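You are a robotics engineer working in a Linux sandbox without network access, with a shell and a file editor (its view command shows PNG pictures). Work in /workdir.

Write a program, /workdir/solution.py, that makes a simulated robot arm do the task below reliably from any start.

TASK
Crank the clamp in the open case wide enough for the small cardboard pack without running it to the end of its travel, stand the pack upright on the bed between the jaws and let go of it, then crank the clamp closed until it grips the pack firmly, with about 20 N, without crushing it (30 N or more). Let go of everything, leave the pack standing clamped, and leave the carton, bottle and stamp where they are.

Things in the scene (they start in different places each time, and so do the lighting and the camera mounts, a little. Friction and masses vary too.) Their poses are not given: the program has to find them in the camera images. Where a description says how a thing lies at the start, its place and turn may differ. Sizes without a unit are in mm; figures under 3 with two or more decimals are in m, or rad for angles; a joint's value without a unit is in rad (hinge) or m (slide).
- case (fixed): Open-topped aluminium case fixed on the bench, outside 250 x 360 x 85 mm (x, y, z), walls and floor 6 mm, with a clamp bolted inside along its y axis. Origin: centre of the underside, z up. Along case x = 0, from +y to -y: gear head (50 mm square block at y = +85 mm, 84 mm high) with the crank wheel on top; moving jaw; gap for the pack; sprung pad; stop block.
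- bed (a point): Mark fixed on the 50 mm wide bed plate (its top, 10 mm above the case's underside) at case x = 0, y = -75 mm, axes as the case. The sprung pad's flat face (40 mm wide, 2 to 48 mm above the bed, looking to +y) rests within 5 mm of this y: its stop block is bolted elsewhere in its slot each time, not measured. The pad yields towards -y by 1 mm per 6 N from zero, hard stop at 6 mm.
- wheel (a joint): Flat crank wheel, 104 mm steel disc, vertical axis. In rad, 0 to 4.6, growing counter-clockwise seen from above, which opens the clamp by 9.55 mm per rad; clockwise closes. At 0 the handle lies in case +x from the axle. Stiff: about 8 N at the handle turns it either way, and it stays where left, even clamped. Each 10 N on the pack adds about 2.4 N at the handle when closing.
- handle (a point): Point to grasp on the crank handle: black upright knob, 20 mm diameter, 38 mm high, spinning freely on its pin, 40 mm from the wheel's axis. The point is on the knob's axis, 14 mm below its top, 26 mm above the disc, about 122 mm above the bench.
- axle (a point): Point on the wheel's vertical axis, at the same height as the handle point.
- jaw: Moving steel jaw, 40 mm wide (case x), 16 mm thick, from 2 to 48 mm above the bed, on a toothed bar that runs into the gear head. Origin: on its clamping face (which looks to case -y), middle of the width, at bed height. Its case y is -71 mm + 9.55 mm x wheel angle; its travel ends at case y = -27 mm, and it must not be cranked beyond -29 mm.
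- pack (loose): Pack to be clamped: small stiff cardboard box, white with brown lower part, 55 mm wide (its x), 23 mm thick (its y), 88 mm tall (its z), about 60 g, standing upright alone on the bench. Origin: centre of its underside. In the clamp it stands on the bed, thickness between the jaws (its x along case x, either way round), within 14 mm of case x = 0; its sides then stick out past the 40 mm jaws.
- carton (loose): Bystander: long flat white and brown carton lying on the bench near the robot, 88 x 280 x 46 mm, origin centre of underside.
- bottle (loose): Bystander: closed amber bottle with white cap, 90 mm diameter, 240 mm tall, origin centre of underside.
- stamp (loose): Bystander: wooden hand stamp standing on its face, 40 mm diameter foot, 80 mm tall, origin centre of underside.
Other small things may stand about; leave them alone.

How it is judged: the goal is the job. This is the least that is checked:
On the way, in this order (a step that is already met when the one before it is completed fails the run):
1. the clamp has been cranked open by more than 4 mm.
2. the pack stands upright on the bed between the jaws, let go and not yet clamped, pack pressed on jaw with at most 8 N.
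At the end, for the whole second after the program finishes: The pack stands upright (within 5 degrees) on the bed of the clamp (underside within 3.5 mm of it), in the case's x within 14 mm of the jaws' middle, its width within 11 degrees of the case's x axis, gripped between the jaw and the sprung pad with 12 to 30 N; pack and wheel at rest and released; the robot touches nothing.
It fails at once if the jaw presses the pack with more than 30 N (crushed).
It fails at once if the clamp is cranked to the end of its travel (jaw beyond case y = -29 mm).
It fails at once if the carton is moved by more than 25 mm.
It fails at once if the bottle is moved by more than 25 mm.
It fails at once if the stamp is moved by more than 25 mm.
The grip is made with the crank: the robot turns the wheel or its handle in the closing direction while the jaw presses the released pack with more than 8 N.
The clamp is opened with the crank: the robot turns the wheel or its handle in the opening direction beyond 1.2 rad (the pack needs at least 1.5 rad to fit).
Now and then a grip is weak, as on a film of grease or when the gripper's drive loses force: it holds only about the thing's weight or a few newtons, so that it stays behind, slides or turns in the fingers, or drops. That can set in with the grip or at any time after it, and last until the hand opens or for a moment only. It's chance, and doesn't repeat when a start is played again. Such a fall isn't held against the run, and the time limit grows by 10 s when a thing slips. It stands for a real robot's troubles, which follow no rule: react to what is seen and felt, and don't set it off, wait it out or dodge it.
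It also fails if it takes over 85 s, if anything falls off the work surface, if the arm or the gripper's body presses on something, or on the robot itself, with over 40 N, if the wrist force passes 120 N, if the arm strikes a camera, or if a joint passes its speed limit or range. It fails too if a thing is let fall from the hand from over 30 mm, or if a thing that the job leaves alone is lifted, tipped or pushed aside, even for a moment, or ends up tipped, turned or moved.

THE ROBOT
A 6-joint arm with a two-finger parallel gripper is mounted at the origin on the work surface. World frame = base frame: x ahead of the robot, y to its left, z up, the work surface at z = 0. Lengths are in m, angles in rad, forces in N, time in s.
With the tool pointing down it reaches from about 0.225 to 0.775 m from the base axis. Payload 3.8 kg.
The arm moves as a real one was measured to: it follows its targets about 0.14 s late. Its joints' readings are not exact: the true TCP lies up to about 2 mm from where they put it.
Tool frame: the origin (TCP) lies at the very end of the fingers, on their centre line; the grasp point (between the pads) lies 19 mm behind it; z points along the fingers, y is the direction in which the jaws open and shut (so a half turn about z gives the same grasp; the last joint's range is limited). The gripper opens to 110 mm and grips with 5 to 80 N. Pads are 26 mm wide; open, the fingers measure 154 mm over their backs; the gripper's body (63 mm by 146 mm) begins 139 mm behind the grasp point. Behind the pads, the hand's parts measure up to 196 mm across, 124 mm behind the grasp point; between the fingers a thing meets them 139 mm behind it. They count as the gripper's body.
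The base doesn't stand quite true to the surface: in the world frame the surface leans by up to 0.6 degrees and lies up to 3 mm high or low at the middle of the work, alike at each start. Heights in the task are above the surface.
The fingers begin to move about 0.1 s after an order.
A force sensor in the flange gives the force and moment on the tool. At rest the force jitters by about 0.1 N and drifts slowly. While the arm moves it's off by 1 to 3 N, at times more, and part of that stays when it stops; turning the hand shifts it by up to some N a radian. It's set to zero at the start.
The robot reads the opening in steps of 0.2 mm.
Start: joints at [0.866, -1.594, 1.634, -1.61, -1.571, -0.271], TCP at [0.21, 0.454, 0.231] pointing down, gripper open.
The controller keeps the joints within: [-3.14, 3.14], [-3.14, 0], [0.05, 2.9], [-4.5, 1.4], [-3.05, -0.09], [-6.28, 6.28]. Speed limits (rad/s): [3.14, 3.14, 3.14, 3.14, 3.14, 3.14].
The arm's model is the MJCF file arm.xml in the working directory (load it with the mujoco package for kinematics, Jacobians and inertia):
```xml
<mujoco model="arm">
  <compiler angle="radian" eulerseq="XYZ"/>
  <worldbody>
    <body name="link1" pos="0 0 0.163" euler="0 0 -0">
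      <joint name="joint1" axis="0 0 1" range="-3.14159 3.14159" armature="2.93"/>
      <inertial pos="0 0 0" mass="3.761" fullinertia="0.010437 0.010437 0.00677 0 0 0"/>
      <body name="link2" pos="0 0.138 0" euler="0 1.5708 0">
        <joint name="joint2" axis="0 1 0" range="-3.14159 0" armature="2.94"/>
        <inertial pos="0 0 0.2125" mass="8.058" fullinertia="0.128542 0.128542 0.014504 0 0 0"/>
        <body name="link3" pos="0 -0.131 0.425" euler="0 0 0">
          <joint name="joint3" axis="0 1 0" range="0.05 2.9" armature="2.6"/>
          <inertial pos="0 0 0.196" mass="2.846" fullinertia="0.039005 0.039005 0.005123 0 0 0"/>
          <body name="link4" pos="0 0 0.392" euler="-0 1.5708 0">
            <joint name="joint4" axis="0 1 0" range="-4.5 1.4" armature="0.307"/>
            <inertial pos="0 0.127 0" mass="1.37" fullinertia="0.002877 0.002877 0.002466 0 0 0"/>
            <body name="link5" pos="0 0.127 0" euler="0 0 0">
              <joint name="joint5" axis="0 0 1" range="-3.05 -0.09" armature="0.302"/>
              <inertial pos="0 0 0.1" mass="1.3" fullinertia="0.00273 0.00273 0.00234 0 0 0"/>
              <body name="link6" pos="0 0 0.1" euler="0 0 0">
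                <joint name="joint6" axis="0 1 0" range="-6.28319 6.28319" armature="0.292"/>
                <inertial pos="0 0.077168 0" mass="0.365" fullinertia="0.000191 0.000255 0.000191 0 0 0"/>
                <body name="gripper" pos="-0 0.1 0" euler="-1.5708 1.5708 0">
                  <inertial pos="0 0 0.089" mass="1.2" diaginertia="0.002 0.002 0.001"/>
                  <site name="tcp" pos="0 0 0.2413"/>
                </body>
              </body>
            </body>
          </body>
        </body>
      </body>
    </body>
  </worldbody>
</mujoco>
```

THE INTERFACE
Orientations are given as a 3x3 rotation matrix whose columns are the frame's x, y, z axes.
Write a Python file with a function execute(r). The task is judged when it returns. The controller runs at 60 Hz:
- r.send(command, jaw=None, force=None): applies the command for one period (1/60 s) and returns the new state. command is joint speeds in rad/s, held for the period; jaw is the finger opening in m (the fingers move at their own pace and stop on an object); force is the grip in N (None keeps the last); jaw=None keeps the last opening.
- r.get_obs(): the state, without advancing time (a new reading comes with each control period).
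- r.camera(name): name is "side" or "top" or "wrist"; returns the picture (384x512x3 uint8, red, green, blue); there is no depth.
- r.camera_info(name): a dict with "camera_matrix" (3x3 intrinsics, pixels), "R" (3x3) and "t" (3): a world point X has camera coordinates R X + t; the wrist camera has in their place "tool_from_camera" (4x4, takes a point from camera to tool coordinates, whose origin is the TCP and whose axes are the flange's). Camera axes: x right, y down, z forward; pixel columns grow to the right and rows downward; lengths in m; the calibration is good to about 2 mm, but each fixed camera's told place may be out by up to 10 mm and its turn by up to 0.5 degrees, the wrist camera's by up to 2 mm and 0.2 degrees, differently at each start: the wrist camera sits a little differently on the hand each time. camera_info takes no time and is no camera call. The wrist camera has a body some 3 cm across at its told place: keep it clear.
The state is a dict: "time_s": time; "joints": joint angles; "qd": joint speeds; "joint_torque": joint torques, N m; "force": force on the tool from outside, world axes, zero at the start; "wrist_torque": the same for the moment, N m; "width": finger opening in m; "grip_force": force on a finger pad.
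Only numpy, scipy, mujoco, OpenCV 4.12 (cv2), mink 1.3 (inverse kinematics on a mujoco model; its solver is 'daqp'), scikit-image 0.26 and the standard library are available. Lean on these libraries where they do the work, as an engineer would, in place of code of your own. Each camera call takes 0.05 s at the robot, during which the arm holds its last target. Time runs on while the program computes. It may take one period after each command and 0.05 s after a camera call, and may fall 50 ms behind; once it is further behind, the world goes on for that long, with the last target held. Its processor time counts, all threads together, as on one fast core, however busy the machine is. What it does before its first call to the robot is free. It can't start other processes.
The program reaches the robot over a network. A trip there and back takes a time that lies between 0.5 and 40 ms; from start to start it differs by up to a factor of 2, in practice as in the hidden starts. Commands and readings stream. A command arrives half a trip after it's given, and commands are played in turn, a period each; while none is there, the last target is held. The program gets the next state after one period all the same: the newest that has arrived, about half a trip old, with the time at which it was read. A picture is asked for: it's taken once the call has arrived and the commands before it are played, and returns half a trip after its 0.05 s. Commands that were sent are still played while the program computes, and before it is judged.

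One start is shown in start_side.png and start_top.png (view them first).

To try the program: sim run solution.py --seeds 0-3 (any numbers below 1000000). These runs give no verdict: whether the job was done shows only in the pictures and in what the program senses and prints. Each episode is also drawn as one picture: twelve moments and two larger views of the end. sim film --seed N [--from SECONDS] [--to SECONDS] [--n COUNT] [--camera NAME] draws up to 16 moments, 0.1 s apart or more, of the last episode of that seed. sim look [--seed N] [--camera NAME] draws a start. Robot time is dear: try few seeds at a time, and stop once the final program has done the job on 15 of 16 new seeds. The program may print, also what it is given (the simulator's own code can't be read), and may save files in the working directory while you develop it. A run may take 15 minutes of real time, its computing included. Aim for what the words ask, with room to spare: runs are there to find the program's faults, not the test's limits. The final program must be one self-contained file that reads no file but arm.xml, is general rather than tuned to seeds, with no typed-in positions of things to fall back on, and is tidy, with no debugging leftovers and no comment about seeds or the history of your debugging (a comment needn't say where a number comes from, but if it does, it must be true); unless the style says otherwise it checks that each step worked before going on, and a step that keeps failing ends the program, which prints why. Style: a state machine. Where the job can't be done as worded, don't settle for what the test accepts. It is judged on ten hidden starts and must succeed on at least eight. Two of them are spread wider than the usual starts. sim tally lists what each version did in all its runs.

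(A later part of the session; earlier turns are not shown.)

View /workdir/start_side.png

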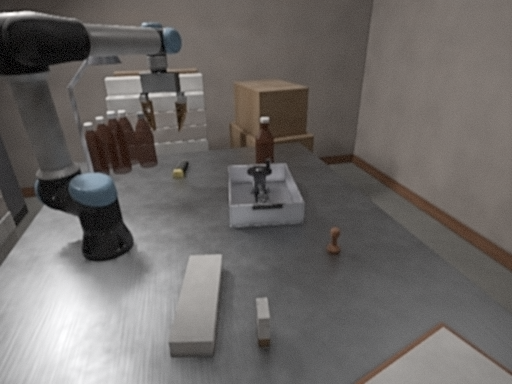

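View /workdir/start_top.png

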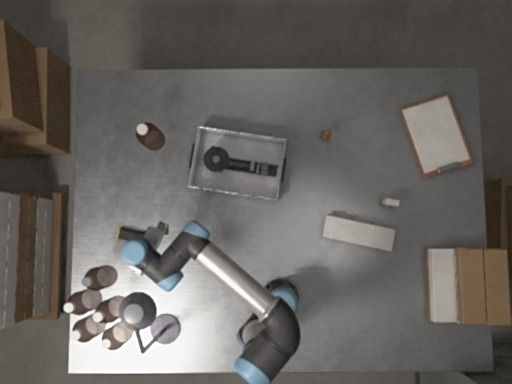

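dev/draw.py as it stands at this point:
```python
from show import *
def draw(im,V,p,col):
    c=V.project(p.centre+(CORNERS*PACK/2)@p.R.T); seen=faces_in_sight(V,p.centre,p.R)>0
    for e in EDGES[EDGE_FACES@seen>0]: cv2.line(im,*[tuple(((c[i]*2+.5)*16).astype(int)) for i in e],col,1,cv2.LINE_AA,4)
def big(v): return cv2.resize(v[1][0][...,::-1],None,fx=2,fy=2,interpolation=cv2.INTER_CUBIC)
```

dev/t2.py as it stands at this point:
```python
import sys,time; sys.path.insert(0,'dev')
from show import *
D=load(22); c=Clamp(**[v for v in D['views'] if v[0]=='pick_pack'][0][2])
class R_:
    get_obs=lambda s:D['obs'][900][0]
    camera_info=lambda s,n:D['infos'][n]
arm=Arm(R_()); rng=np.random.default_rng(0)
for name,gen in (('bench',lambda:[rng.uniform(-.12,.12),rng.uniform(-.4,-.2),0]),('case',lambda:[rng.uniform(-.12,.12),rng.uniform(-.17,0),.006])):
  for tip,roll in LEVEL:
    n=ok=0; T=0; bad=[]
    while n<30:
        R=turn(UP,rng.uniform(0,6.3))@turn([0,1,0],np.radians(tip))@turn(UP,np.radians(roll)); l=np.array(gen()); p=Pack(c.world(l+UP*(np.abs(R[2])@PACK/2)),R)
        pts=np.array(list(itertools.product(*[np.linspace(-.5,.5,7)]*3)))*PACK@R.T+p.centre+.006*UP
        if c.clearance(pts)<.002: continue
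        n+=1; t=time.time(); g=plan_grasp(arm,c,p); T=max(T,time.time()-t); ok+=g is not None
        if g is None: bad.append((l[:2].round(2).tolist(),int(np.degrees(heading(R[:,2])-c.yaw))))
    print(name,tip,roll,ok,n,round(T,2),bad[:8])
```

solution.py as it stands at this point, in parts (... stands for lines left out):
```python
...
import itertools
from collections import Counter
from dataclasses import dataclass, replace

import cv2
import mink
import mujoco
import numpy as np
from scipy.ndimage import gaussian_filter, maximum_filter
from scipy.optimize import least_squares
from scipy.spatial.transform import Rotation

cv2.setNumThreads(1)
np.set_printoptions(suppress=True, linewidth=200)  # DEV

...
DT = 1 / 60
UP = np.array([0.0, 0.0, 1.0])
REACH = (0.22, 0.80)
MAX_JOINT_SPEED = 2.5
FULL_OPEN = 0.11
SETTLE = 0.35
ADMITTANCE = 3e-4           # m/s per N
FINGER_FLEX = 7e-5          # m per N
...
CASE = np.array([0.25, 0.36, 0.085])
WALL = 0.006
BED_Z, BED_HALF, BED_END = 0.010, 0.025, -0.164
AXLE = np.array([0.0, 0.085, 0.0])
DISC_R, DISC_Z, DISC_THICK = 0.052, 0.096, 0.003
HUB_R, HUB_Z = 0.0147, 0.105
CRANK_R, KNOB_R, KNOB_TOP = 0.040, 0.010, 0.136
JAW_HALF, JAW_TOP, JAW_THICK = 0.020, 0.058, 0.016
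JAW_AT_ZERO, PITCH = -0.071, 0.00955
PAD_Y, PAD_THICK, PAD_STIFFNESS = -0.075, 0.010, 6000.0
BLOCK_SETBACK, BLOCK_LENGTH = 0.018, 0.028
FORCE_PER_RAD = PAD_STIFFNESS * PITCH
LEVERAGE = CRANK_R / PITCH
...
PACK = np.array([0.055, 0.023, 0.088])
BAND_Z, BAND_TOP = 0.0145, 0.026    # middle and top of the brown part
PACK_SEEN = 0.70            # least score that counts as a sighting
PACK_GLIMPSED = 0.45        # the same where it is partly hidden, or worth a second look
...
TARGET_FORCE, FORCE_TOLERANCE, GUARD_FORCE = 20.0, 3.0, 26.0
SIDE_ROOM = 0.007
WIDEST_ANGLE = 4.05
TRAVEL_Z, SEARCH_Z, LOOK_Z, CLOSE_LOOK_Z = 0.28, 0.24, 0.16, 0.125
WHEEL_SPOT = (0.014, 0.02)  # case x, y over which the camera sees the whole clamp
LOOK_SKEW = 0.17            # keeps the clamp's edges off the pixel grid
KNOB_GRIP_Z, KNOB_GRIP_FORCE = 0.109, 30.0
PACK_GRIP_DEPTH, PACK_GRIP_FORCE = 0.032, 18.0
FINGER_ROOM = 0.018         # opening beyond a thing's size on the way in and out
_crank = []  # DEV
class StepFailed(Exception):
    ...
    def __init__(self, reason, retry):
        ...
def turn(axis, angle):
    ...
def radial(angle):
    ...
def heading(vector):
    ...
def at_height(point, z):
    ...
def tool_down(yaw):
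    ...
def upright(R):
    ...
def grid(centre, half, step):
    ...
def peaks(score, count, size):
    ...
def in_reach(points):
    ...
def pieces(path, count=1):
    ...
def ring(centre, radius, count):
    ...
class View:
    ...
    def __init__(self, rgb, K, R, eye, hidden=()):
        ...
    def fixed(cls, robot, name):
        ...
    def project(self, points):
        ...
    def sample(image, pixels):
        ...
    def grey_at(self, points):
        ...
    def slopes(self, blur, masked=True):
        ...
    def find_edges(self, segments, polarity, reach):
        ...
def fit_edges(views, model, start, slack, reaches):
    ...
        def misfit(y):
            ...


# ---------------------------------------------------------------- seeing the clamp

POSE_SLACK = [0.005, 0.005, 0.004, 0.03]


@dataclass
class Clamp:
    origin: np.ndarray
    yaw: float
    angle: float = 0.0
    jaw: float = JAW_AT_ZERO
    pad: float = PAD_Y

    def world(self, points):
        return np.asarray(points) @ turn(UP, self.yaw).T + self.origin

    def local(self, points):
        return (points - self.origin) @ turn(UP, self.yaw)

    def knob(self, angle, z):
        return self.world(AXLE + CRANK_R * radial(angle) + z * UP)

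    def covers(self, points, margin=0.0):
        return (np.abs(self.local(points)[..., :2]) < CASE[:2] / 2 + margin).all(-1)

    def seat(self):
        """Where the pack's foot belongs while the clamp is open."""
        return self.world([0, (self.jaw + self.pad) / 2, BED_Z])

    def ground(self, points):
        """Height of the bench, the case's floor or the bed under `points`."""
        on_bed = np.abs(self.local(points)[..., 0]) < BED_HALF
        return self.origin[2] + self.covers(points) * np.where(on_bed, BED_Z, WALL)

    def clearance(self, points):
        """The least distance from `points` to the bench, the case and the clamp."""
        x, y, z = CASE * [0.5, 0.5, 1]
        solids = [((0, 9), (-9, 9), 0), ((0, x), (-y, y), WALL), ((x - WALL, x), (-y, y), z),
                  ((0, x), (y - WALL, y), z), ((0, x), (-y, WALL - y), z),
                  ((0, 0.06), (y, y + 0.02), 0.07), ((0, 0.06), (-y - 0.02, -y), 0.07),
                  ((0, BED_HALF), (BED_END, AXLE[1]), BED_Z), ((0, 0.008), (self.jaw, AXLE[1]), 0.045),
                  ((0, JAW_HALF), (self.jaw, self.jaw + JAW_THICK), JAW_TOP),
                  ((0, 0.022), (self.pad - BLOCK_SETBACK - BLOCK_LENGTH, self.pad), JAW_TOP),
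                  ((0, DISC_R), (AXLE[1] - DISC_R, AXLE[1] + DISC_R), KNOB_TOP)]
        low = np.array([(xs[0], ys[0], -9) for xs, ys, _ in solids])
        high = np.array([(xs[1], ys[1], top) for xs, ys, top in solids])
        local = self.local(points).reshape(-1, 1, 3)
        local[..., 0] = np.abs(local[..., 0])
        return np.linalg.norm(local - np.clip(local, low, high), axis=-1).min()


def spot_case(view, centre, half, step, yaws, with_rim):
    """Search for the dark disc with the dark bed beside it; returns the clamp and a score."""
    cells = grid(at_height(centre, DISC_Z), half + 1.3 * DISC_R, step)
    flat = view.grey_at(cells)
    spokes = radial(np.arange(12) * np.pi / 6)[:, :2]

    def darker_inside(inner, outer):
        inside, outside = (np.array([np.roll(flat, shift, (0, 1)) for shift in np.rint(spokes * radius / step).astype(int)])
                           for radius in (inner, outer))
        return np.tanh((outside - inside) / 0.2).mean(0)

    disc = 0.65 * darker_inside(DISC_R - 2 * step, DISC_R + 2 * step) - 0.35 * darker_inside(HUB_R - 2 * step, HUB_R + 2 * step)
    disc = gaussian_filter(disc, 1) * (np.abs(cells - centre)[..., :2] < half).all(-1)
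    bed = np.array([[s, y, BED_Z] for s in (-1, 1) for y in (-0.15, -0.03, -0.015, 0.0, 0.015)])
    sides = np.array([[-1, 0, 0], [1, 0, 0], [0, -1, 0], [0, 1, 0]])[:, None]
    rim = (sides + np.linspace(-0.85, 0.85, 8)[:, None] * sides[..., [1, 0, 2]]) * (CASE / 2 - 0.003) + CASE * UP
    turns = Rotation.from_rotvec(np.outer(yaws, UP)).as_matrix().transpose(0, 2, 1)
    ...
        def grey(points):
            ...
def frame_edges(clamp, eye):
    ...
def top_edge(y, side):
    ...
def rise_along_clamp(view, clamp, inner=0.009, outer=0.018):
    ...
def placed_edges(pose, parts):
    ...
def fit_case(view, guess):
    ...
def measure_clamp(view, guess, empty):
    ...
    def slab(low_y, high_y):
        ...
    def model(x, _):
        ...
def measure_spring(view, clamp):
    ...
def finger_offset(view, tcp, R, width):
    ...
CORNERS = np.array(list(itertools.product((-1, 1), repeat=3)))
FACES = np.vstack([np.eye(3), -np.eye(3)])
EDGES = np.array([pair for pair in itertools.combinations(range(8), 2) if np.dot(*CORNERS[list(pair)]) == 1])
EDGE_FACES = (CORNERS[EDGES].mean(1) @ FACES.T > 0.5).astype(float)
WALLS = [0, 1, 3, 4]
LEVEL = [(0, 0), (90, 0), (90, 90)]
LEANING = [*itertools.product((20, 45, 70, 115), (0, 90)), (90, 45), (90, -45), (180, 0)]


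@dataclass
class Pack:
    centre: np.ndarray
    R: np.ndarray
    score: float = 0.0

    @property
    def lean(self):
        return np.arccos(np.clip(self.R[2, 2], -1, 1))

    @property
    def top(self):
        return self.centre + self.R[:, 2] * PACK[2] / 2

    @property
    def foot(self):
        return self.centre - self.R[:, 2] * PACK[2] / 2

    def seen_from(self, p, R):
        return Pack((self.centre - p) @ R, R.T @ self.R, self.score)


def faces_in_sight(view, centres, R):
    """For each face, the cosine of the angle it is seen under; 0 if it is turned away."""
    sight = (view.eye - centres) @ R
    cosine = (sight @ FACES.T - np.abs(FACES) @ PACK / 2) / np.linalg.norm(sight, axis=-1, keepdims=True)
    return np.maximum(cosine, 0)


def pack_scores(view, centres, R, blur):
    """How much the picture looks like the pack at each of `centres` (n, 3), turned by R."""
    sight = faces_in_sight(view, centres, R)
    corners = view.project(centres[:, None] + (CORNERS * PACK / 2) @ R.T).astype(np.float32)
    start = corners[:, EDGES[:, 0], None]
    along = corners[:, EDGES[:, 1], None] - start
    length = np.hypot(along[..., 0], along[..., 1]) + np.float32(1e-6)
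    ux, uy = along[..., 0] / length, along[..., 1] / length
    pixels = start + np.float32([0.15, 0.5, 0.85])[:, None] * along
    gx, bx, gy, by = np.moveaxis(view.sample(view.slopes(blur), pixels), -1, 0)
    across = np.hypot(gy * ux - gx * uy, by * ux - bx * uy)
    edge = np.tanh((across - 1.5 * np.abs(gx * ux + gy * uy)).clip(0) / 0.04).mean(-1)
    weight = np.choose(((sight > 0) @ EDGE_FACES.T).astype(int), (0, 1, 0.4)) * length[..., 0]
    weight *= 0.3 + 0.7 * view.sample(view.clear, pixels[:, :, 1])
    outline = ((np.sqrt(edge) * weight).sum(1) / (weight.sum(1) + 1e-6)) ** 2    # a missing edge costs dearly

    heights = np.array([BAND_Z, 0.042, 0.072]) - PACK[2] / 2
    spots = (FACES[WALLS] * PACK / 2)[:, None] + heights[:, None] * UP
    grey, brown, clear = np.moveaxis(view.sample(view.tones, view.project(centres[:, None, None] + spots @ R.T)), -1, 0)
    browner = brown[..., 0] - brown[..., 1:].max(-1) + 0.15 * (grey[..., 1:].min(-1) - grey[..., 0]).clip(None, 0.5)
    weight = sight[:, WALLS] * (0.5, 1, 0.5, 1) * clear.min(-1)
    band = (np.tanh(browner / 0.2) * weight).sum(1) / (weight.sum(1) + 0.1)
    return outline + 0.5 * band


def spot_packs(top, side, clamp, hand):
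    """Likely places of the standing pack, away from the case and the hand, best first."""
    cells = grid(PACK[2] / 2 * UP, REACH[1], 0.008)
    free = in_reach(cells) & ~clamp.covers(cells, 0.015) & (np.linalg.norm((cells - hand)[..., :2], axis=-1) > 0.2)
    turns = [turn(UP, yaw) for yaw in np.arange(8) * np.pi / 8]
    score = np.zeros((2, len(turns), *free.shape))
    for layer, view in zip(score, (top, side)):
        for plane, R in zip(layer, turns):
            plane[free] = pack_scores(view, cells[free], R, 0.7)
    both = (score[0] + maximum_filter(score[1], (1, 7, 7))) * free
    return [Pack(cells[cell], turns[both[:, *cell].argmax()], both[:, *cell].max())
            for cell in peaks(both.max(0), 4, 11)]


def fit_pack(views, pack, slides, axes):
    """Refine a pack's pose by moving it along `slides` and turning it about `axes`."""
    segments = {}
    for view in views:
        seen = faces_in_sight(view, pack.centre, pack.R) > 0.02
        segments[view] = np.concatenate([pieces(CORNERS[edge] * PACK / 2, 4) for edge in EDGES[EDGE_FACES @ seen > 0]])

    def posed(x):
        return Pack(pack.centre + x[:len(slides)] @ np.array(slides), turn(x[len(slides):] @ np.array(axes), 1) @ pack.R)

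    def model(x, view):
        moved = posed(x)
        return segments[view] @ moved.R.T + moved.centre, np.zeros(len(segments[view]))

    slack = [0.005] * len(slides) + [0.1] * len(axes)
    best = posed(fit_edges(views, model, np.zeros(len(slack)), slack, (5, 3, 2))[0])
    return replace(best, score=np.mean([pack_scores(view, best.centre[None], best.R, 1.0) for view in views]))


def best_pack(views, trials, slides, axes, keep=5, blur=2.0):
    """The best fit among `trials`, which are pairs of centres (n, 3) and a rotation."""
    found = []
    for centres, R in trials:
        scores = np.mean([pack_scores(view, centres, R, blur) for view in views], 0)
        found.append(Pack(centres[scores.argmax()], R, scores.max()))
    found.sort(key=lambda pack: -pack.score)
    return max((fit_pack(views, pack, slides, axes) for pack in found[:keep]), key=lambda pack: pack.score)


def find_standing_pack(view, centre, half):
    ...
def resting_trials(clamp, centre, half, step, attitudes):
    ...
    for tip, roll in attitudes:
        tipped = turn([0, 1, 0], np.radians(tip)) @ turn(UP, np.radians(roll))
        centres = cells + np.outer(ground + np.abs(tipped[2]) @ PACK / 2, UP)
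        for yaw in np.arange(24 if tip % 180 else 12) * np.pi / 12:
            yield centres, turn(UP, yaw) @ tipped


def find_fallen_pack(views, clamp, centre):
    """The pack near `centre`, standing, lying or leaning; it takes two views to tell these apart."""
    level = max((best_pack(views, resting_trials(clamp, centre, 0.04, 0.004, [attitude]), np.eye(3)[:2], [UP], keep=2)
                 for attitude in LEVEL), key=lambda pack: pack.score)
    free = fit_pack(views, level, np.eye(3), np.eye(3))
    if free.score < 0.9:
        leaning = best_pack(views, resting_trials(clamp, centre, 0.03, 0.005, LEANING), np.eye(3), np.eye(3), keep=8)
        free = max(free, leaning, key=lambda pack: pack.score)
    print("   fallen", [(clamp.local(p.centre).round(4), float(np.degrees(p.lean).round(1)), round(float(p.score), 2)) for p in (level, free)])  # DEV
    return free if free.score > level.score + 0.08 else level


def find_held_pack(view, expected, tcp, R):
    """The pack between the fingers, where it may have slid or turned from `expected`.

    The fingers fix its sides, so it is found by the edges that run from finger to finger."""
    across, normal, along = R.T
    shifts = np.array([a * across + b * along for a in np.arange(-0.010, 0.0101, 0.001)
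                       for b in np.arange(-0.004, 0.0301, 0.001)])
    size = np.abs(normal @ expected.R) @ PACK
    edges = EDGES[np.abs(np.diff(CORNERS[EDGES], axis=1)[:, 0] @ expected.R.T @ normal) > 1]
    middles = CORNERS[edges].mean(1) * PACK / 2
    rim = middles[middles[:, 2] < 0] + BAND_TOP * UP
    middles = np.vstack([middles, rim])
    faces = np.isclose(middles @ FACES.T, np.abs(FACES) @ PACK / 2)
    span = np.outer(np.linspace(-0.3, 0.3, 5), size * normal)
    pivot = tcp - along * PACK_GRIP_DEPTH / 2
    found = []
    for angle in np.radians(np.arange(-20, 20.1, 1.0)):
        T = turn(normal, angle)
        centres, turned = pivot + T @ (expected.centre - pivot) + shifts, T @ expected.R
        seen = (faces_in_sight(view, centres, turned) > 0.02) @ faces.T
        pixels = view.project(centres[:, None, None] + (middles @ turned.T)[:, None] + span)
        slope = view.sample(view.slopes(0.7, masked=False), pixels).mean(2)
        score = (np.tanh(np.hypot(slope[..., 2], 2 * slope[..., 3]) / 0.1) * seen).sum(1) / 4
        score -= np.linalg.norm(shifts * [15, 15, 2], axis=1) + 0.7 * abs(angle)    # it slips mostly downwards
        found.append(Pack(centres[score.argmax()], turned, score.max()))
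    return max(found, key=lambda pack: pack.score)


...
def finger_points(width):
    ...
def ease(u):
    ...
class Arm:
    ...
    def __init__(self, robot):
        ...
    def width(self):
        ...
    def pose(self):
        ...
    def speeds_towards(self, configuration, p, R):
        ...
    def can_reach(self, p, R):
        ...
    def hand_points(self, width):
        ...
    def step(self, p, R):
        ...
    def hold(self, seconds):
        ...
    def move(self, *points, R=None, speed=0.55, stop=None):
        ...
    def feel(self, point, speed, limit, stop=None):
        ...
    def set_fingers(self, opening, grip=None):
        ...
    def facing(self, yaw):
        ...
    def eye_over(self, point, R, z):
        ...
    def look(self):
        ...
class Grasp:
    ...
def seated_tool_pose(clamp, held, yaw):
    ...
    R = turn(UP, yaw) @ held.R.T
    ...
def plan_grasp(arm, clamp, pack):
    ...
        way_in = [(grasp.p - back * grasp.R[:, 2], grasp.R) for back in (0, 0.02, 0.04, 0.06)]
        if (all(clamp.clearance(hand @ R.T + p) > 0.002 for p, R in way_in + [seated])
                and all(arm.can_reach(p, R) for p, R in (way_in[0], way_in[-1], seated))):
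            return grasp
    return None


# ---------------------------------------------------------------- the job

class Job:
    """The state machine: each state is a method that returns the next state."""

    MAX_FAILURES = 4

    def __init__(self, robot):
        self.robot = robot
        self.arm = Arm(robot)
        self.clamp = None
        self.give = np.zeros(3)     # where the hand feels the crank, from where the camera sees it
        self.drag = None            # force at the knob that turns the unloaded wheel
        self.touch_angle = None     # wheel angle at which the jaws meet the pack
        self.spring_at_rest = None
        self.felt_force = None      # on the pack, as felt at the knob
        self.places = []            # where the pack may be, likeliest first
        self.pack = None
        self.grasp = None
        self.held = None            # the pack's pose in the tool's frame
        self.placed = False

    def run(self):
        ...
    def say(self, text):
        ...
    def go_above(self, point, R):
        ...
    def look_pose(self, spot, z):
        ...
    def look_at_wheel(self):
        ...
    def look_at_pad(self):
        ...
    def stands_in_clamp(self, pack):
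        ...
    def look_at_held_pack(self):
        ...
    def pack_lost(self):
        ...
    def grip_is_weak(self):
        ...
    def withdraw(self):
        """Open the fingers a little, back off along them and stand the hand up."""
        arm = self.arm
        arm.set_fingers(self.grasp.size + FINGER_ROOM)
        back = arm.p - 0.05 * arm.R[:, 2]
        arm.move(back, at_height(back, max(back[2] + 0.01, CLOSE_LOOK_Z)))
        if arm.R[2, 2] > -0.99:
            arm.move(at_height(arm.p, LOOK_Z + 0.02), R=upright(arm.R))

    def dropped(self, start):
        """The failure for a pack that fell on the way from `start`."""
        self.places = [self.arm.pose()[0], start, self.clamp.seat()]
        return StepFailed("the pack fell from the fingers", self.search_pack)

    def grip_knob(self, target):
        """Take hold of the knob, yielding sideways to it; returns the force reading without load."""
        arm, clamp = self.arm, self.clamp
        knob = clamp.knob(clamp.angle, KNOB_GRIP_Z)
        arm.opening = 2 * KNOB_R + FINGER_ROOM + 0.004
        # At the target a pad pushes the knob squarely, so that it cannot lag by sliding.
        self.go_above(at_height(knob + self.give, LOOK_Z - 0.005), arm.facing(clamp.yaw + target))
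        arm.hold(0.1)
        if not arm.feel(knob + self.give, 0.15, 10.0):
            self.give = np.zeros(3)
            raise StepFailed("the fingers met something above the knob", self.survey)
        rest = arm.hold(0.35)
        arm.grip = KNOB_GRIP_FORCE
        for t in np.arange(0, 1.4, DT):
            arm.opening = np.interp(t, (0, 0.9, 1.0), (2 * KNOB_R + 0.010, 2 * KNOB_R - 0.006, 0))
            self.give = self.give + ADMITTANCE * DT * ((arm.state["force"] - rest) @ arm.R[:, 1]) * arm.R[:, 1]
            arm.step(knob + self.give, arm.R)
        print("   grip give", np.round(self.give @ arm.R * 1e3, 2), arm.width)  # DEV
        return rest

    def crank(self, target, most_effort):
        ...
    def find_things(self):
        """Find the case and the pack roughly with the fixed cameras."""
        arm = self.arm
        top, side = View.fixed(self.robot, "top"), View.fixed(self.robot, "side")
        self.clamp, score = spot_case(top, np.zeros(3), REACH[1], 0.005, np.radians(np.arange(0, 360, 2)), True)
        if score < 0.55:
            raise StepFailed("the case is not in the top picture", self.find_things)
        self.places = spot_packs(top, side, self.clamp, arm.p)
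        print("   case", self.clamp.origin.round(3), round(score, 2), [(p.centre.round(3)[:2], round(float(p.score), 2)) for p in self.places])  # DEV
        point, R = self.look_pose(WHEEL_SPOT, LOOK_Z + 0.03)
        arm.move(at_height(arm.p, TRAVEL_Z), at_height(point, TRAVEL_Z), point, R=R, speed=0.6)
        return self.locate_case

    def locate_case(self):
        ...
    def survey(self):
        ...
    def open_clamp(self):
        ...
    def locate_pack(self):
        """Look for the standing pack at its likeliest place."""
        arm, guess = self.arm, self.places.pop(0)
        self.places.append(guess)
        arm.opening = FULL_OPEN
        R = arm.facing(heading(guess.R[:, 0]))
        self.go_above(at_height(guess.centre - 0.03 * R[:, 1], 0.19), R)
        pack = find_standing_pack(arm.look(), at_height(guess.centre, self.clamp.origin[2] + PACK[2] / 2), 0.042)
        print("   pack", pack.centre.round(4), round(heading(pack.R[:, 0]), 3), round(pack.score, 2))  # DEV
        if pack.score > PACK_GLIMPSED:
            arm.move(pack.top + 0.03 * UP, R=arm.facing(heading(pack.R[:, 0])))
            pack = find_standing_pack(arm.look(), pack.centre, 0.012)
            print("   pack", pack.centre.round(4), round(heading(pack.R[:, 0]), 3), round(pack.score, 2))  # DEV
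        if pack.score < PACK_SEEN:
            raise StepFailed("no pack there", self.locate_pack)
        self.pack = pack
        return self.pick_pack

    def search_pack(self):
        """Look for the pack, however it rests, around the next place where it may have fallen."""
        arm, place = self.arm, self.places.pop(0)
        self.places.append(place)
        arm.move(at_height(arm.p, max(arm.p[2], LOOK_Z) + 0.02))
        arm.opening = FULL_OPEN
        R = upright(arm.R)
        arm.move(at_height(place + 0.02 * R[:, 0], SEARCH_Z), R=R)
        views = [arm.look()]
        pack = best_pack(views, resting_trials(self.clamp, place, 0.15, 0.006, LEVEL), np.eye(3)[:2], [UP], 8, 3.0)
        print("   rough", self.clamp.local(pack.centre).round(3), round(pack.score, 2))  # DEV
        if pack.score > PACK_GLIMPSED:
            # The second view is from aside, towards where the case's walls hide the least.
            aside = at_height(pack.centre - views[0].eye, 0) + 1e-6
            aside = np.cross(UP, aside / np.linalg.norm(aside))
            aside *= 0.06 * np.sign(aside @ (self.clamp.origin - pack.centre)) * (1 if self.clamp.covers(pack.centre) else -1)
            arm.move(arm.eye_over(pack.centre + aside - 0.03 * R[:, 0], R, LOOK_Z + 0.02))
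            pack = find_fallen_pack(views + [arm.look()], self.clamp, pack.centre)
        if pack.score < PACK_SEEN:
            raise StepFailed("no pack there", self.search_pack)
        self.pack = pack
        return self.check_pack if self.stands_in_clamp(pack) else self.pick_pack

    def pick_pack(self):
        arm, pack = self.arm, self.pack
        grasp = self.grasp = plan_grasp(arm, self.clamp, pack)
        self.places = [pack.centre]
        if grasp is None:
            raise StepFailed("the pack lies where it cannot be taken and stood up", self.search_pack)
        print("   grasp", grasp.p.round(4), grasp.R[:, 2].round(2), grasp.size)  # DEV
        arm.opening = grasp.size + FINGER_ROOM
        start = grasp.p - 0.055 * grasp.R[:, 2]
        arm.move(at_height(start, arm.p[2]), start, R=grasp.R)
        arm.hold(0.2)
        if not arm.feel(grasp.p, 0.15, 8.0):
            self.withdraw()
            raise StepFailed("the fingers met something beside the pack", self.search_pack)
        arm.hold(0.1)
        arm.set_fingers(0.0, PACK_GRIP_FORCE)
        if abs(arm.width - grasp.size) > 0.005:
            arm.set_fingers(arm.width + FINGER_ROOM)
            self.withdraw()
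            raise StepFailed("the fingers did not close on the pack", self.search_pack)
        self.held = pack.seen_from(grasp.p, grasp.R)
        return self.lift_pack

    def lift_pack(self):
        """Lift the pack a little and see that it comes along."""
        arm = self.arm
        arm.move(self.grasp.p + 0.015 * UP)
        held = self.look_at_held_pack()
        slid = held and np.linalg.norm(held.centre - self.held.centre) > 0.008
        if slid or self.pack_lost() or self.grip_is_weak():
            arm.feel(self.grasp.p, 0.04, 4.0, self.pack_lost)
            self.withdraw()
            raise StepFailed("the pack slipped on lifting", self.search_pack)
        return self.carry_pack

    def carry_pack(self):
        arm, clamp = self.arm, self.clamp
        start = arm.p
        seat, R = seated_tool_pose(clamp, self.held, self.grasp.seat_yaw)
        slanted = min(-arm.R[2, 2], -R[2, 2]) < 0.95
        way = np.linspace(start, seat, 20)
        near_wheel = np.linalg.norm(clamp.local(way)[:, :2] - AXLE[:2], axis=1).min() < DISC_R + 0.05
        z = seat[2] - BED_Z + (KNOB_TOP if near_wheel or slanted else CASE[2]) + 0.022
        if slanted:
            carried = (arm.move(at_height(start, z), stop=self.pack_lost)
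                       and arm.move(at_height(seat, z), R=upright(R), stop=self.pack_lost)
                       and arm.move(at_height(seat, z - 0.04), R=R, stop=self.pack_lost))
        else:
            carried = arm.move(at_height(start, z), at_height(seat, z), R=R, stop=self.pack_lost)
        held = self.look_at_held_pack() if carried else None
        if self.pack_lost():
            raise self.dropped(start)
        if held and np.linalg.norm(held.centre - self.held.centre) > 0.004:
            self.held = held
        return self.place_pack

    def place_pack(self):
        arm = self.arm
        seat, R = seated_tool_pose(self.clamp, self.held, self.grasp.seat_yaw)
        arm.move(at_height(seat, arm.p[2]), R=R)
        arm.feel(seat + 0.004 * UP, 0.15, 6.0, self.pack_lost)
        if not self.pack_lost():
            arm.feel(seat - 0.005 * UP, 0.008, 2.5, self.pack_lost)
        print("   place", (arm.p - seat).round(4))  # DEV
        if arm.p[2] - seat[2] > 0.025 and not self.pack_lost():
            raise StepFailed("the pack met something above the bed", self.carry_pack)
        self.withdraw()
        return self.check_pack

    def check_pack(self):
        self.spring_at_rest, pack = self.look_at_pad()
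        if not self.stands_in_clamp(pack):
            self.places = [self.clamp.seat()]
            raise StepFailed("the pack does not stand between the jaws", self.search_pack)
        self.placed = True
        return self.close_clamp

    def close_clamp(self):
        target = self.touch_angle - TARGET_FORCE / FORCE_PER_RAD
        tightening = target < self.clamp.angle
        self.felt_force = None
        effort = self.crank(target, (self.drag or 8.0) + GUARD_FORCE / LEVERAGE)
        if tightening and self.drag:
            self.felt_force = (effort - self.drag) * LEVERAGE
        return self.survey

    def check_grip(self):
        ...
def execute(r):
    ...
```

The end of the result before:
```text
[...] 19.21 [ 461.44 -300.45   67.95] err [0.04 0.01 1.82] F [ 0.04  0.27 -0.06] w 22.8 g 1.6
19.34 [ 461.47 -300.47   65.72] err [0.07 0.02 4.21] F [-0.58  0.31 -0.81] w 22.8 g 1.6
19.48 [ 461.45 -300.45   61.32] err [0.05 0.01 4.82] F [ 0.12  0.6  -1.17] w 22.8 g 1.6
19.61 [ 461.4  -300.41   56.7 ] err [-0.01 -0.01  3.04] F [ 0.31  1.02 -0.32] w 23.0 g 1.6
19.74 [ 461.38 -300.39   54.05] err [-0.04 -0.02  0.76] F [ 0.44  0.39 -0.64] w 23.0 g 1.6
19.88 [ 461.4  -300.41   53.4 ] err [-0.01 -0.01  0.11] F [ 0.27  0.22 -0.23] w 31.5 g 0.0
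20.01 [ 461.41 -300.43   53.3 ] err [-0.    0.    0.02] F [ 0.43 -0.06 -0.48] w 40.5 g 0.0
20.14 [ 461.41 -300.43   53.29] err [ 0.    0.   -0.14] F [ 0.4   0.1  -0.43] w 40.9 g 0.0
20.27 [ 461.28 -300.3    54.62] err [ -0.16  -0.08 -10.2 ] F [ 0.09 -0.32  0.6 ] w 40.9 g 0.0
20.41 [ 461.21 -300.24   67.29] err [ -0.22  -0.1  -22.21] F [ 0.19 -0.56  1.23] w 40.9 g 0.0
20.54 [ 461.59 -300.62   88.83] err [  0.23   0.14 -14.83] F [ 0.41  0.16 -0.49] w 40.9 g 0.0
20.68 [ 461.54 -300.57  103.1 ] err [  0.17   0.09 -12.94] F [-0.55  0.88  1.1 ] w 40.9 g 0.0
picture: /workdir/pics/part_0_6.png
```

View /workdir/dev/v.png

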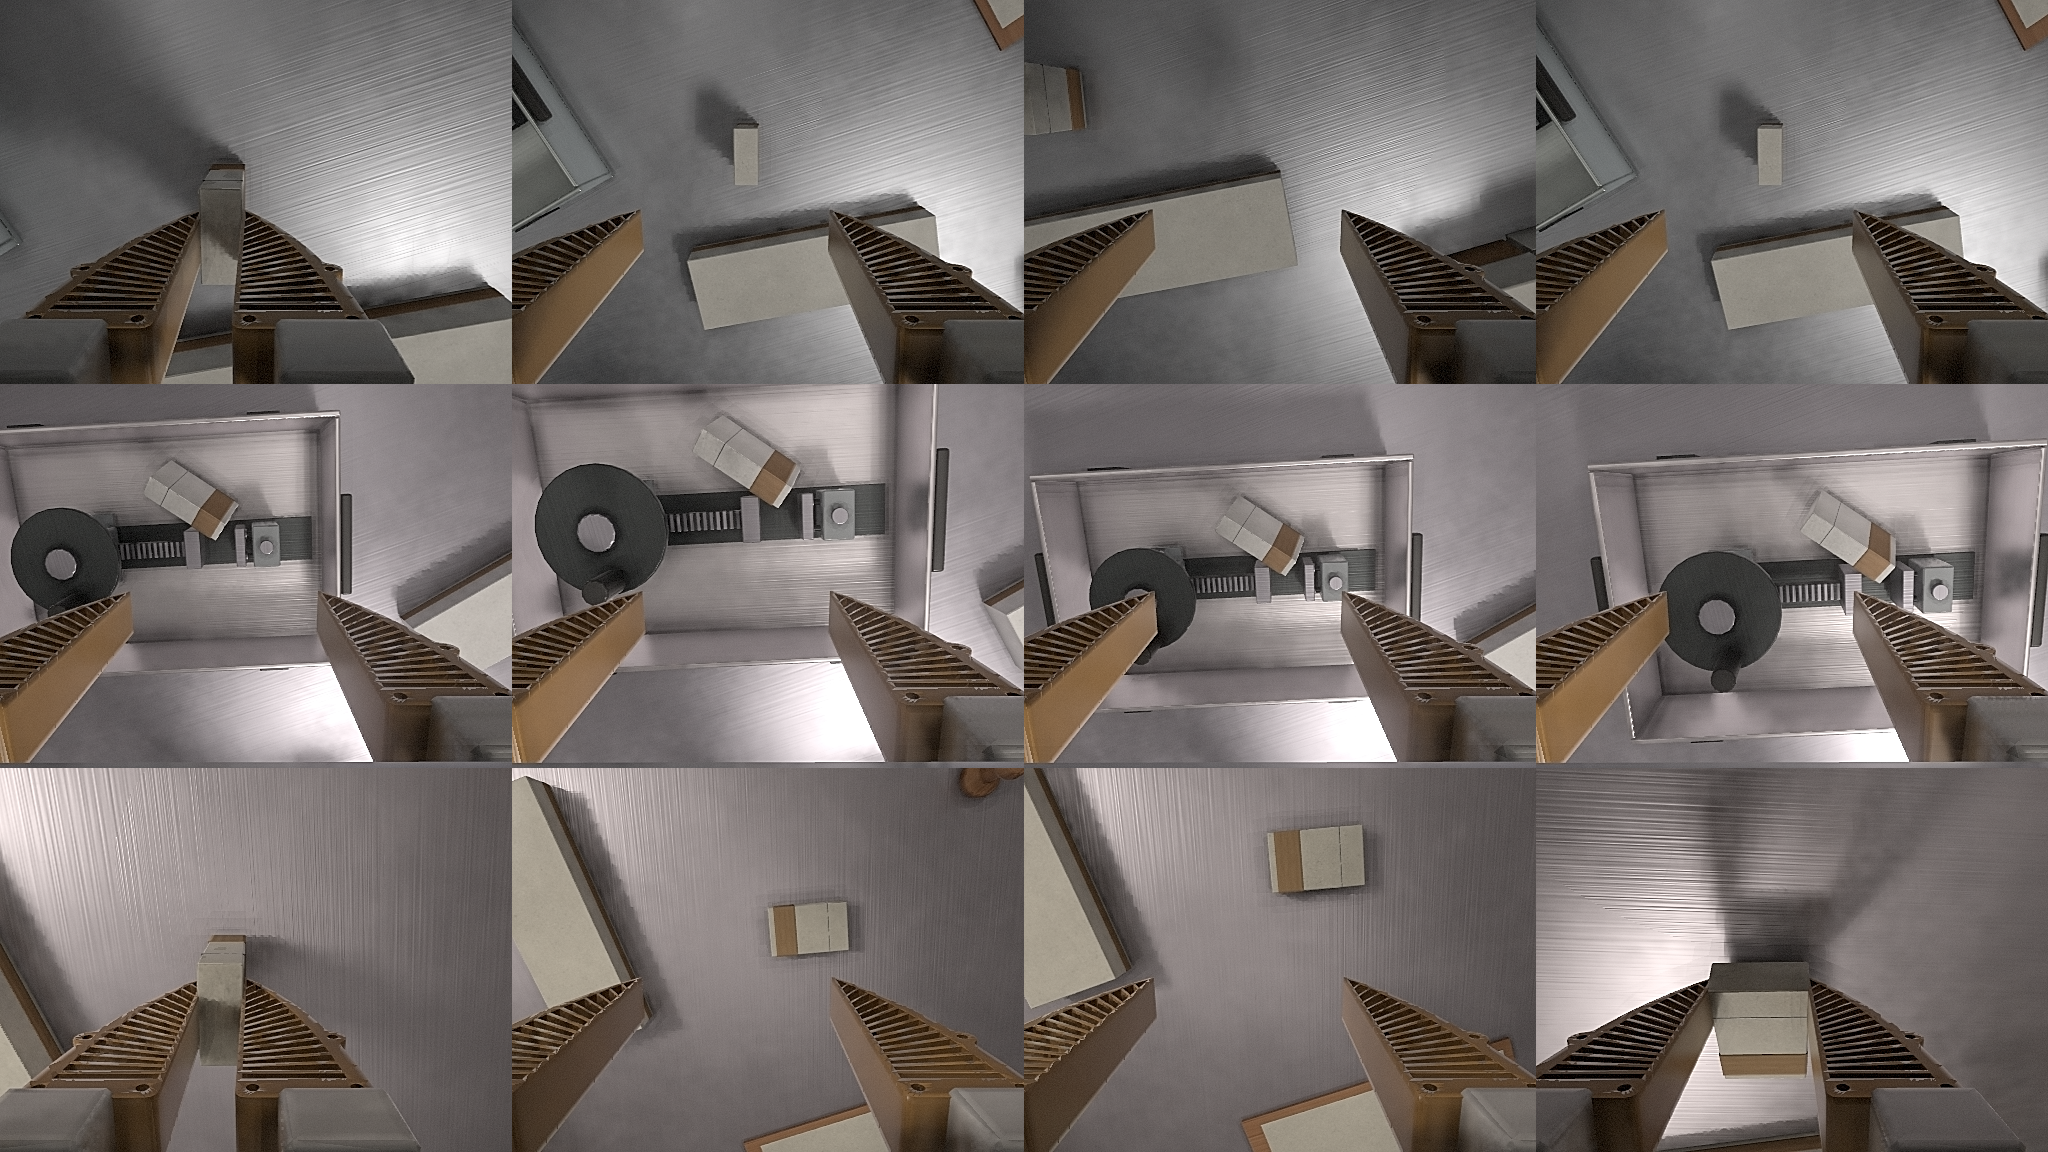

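```bash
cd /workdir; python - <<'E'
exec(open('dev/ed.py').read())
rep("def find_fallen_pack","def find_held_pack",'''def spot_fallen_pack(view, clamp, centre, ruled_out):
    """The likeliest place of the pack in a wide view, away from places already ruled out."""
    found = []
    for attitude in LEVEL:
        trials = list(resting_trials(clamp, centre, 0.15, 0.006, [attitude]))
        centres = trials[0][0]
        scores = np.array([pack_scores(view, centres, R, 3.0) for _, R in trials])
        for place in ruled_out:
            scores[:, np.linalg.norm((centres - place)[:, :2], axis=1) < 0.04] = 0
        side = round(np.sqrt(len(centres)))
        for row, column in peaks(scores.max(0).reshape(side, side), 4, 9):
            cell = row * side + column
            found.append(fit_pack([view], Pack(centres[cell], trials[scores[:, cell].argmax()][1]), np.eye(3)[:2], [UP]))
    return max(found, key=lambda pack: pack.score)


'''+s[s.index("def find_fallen_pack"):s.index("def find_held_pack")])
sub("def best_pack(views, trials, slides, axes, keep=5, blur=2.0):","def best_pack(views, trials, slides, axes, keep=5):")
sub("centres, R, blur) for view","centres, R, 2.0) for view")
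sub('''def fit_pack(views''','''def spot_free_bench(top, clamp):
    """The middle of the largest featureless patch of bench within easy reach."""
    step = 0.005
    cells = grid(np.zeros(3), REACH[1], step)
    busy = np.linalg.norm(top.sample(top.slopes(0.7), top.project(cells)), axis=-1) > 0.04
    room = distance_transform_edt(~(busy | clamp.covers(cells, 0.04))) * step
    distance = np.linalg.norm(cells, axis=-1)
    room *= (distance > 0.42) & (distance < 0.66) & (cells[..., 0] > 0.25)
    return at_height(cells[peaks(room, 1, 3)[0]], clamp.origin[2])


def fit_pack(views''')
sub("import gaussian_filter, maximum_filter","import distance_transform_edt, gaussian_filter, maximum_filter")
rep("@dataclass\nclass Grasp","# ---------------------------------------------------------------- the job",'''@dataclass
class Grasp:
    p: np.ndarray
    R: np.ndarray
    size: float     # of the pack between the fingers
    goal: Pack      # where the pack is to be put


def tool_pose_for(goal, held):
    """The tool pose that brings a pack, held at `held` in the tool's frame, to `goal`."""
    R = goal.R @ held.R.T
    return goal.centre - R @ held.centre, R


def tilt(R):
    return np.arccos(np.clip(-R[2, 2], -1, 1))


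def standing_goals(clamp):
    return [Pack(clamp.seat() + PACK[2] / 2 * UP, turn(UP, clamp.yaw + flip)) for flip in (0, np.pi)]


def lying_goals(spot):
    """Lying at `spot` with its top towards the robot, from where it is easily stood up."""
    turns = [turn(UP, heading(-spot)) @ turn([0, 1, 0], np.pi / 2) @ turn(UP, roll) for roll in np.arange(4) * np.pi / 2]
    return [Pack(spot + np.abs(R[2]) @ PACK / 2 * UP, R) for R in turns]


def plan_grasp(arm, clamp, pack, goals, by_top):
    """A grasp that can both take the pack as it rests and put it at one of `goals`, or None.

    A standing pack is taken from above by its thickness; a fallen one with the hand slanted."""
    options = []
    for axis, side, slant in itertools.product((1, 0), (1, -1), np.radians(np.arange(-170, 181, 10))):
        jaws = side * pack.R[:, axis]
        approach = turn(jaws, slant) @ -pack.R[:, 2]
        R = np.column_stack([np.cross(jaws, approach), jaws, approach])
        if tilt(R) > np.radians(62):
            continue
        near_top = PACK[2] / 2 - PACK_GRIP_DEPTH + 0.012 * abs(np.sin(slant))
        for along, goal in itertools.product([near_top] if by_top else [0.0, 0.025, -0.025], goals):
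            p = pack.centre + along * pack.R[:, 2]
            end = tool_pose_for(goal, pack.seen_from(p, R))
            if tilt(end[1]) < np.radians(72):
                turning = Rotation.from_matrix([R @ arm.R.T, end[1] @ R.T]).magnitude().sum()
                cost = tilt(R) ** 2 + tilt(end[1]) ** 2 + 0.3 * (axis == 0) + 0.03 * turning + 5 * abs(along)
                options.append((cost, Grasp(p, R, PACK[axis], goal), end))
    for _, grasp, end in sorted(options, key=lambda option: option[0]):
        hand = arm.hand_points(grasp.size + FINGER_ROOM)
        way_in = [(grasp.p - back * grasp.R[:, 2], grasp.R) for back in (0, 0.02, 0.04, 0.06)]
        if (all(clamp.clearance(hand @ R.T + p) > 0.002 for p, R in way_in + [end])
                and all(arm.can_reach(p, R) for p, R in (way_in[0], way_in[-1], end))):
            return grasp
    return None


''')
sub("        self.pack = None\n","        self.ruled_out = []         # places where it was looked for in vain\n        self.top_view = None\n        self.pack = None\n")
sub("        if arm.R[2, 2] > -0.99:","        if tilt(arm.R) > 0.1:")
rep("    def dropped(self","    def grip_knob",'''    def look_again(self, reason):
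        """The failure for a pack that was not taken, and is probably where it was."""
        self.places = [self.pack]
        easy = self.pack.lean < 0.1 and not self.clamp.covers(self.pack.centre)
        return StepFailed(reason, self.locate_pack if easy else self.search_pack)

''')
sub('''top, side = View.fixed(self.robot, "top"), View.fixed(self.robot, "side")''','''top = self.top_view = View.fixed(self.robot, "top")
        side = View.fixed(self.robot, "side")''')
sub('''raise StepFailed("no pack there", self.locate_pack)''','''raise StepFailed("no pack stands there", self.search_pack if self.grasp else self.locate_pack)''')
sub('''        arm, place = self.arm, self.places.pop(0)
        self.places.append(place)
''','''        arm, place = self.arm, self.places[0].centre
        self.places.append(self.places.pop(0))
''')
sub("        pack = best_pack(views, resting_trials(self.clamp, place, 0.15, 0.006, LEVEL), np.eye(3)[:2], [UP], 8, 3.0)\n","        pack = rough = spot_fallen_pack(views[0], self.clamp, place, self.ruled_out)\n")
sub('''            raise StepFailed("no pack there", self.search_pack)
        self.pack = pack
''','''            self.ruled_out.append(rough.centre)
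            raise StepFailed("no pack there", self.search_pack)
        self.pack, self.ruled_out = pack, []
''')
rep("    def pick_pack","        print(\"   grasp",'''    def pick_pack(self):
        """Take the pack for the clamp or, where it lies too awkwardly for that, for the open bench."""
        arm, clamp, pack = self.arm, self.clamp, self.pack
        grasp = self.grasp = (plan_grasp(arm, clamp, pack, standing_goals(clamp), True)
                              or plan_grasp(arm, clamp, pack, lying_goals(spot_free_bench(self.top_view, clamp)), False))
        if grasp is None:
            raise self.look_again("the pack lies where the hand cannot take it")
''')
sub('''raise StepFailed("the fingers met something beside the pack", self.search_pack)''','''raise self.look_again("the fingers met something beside the pack")''')
sub('''raise StepFailed("the fingers did not close on the pack", self.search_pack)''','''raise self.look_again("the fingers did not close on the pack")''')
sub('''raise StepFailed("the pack slipped on lifting", self.search_pack)''','''raise self.look_again("the pack slipped on lifting")''')
rep("    def carry_pack","    def close_clamp",'''    def carry_pack(self):
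        arm, clamp = self.arm, self.clamp
        end, R = tool_pose_for(self.grasp.goal, self.held)
        slanted = max(tilt(arm.R), tilt(R)) > 0.3
        way = clamp.local(np.linspace(arm.p, end, 20))
        near_wheel = np.linalg.norm((way - AXLE)[:, :2], axis=1).min() < DISC_R + 0.05
        hang = np.linalg.norm(self.held.centre) + PACK[2] / 2
        z = clamp.origin[2] + (KNOB_TOP if near_wheel or slanted else CASE[2]) + hang + 0.022
        if slanted:
            carried = (arm.move(at_height(arm.p, z), stop=self.pack_lost)
                       and arm.move(at_height(end, z), R=upright(R), stop=self.pack_lost)
                       and arm.move(at_height(end, z - 0.04), R=R, stop=self.pack_lost))
        else:
            carried = arm.move(at_height(arm.p, z), at_height(end, z), R=R, stop=self.pack_lost)
        held = self.look_at_held_pack() if carried else None
        if self.pack_lost():
            self.places = [replace(self.pack, centre=arm.pose()[0]), self.pack, self.grasp.goal]
            raise StepFailed("the pack fell from the fingers", self.search_pack)
        if held and np.linalg.norm(held.centre - self.held.centre) > 0.004:
            self.held = held
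        return self.place_pack

    def place_pack(self):
        """Lower the pack until it is felt to touch, and let go."""
        arm, goal = self.arm, self.grasp.goal
        end, R = tool_pose_for(goal, self.held)
        arm.move(at_height(end, arm.p[2]), R=R)
        arm.feel(end + 0.004 * UP, 0.15, 6.0, self.pack_lost)
        if not self.pack_lost():
            arm.feel(max(end[2] - 0.005, arm.p[2] - 0.012) * UP + at_height(end, 0), 0.008, 2.5, self.pack_lost)
        print("   place", (arm.p - end).round(4))  # DEV
        if arm.p[2] - end[2] > 0.02 and not self.pack_lost():
            raise StepFailed("the pack met something on the way down", self.carry_pack)
        self.withdraw()
        self.places = [goal]
        return self.check_pack if self.clamp.covers(goal.centre) else self.search_pack

    def check_pack(self):
        self.spring_at_rest, pack = self.look_at_pad()
        if not self.stands_in_clamp(pack):
            raise StepFailed("the pack does not stand between the jaws", self.search_pack)
        self.placed = True
        return self.close_clamp

''')
sub("max(end[2] - 0.005, arm.p[2] - 0.012) * UP + at_height(end, 0)","at_height(end, max(end[2] - 0.005, arm.p[2] - 0.012))")
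save()
E
cat > dev/t3.py <<'E'
import sys,time; sys.path.insert(0,'dev')
from draw import *
for s in (8,4,6,7):
    for v in [v for v in load(s)['views'] if v[0]=='search_pack'][:1]:
        t=time.time(); c=Clamp(**v[2]); p=spot_fallen_pack(View(*v[1]),c,v[3][0]-.02*v[3][1][:,0],[]); print(s,c.local(p.centre)*1e3,p.score,p.lean,time.time()-t)
ims=[]
for s in (0,2,4,6,7,8,13,14,15,17,22):
    D=load(s); V=View(*D['views'][0][1]); c=Clamp(**D['views'][-1][2]); q=spot_free_bench(V,c); im=D['views'][0][1][0][...,::-1].copy()
    cv2.circle(im,tuple(V.project(q).astype(int)),20,(0,0,255)); ims.append(im[50:300,100:460])
sheet(ims,4)
E
OMP_NUM_THREADS=1 python dev/t3.py
sed -i 's/g=plan_grasp(arm,c,p);/g=plan_grasp(arm,c,p,standing_goals(c),True) or plan_grasp(arm,c,p,lying_goals(np.array([.45,-.35,c.origin[2]])),False);/' dev/t2.py; OMP_NUM_THREADS=1 python dev/t2.py
```

View /workdir/dev/v.png

View /workdir/pics/part_0_6.png

```text
8 [-324.93 -436.4    27.5 ] 0.7892350119865793 1.5707963267948963 1.1304206848144531
4 [ 61.74 -34.2   33.5 ] 1.1205512271003788 1.5707963267948963 1.0757827758789062
6 [  75.81 -467.64   11.5 ] 1.368954375359245 1.5707963267948963 1.0846405029296875
7 [ -70.49 -358.22   44.  ] 1.1233759984257263 0.0 1.110783338546753
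bench 0 0 30 30 0.05 []
bench 90 0 30 30 0.37 []
bench 90 90 30 30 0.13 []
case 0 0 30 30 0.07 []
case 90 0 26 30 0.16 [([0.09, -0.12], 88), ([-0.01, -0.13], -177), ([0.07, -0.14], -149), ([-0.1, -0.11], -93)]
case 90 90 1 30 0.13 [([0.08, -0.14], -176), ([0.06, -0.04], 114), ([0.07, -0.12], 97), ([-0.07, -0.03], 89), ([0.07, -0.1], -119), ([-0.06, -0.02], -71), ([-0.07, -0.01], -111), ([-0.09, -0.01], 87)]
```

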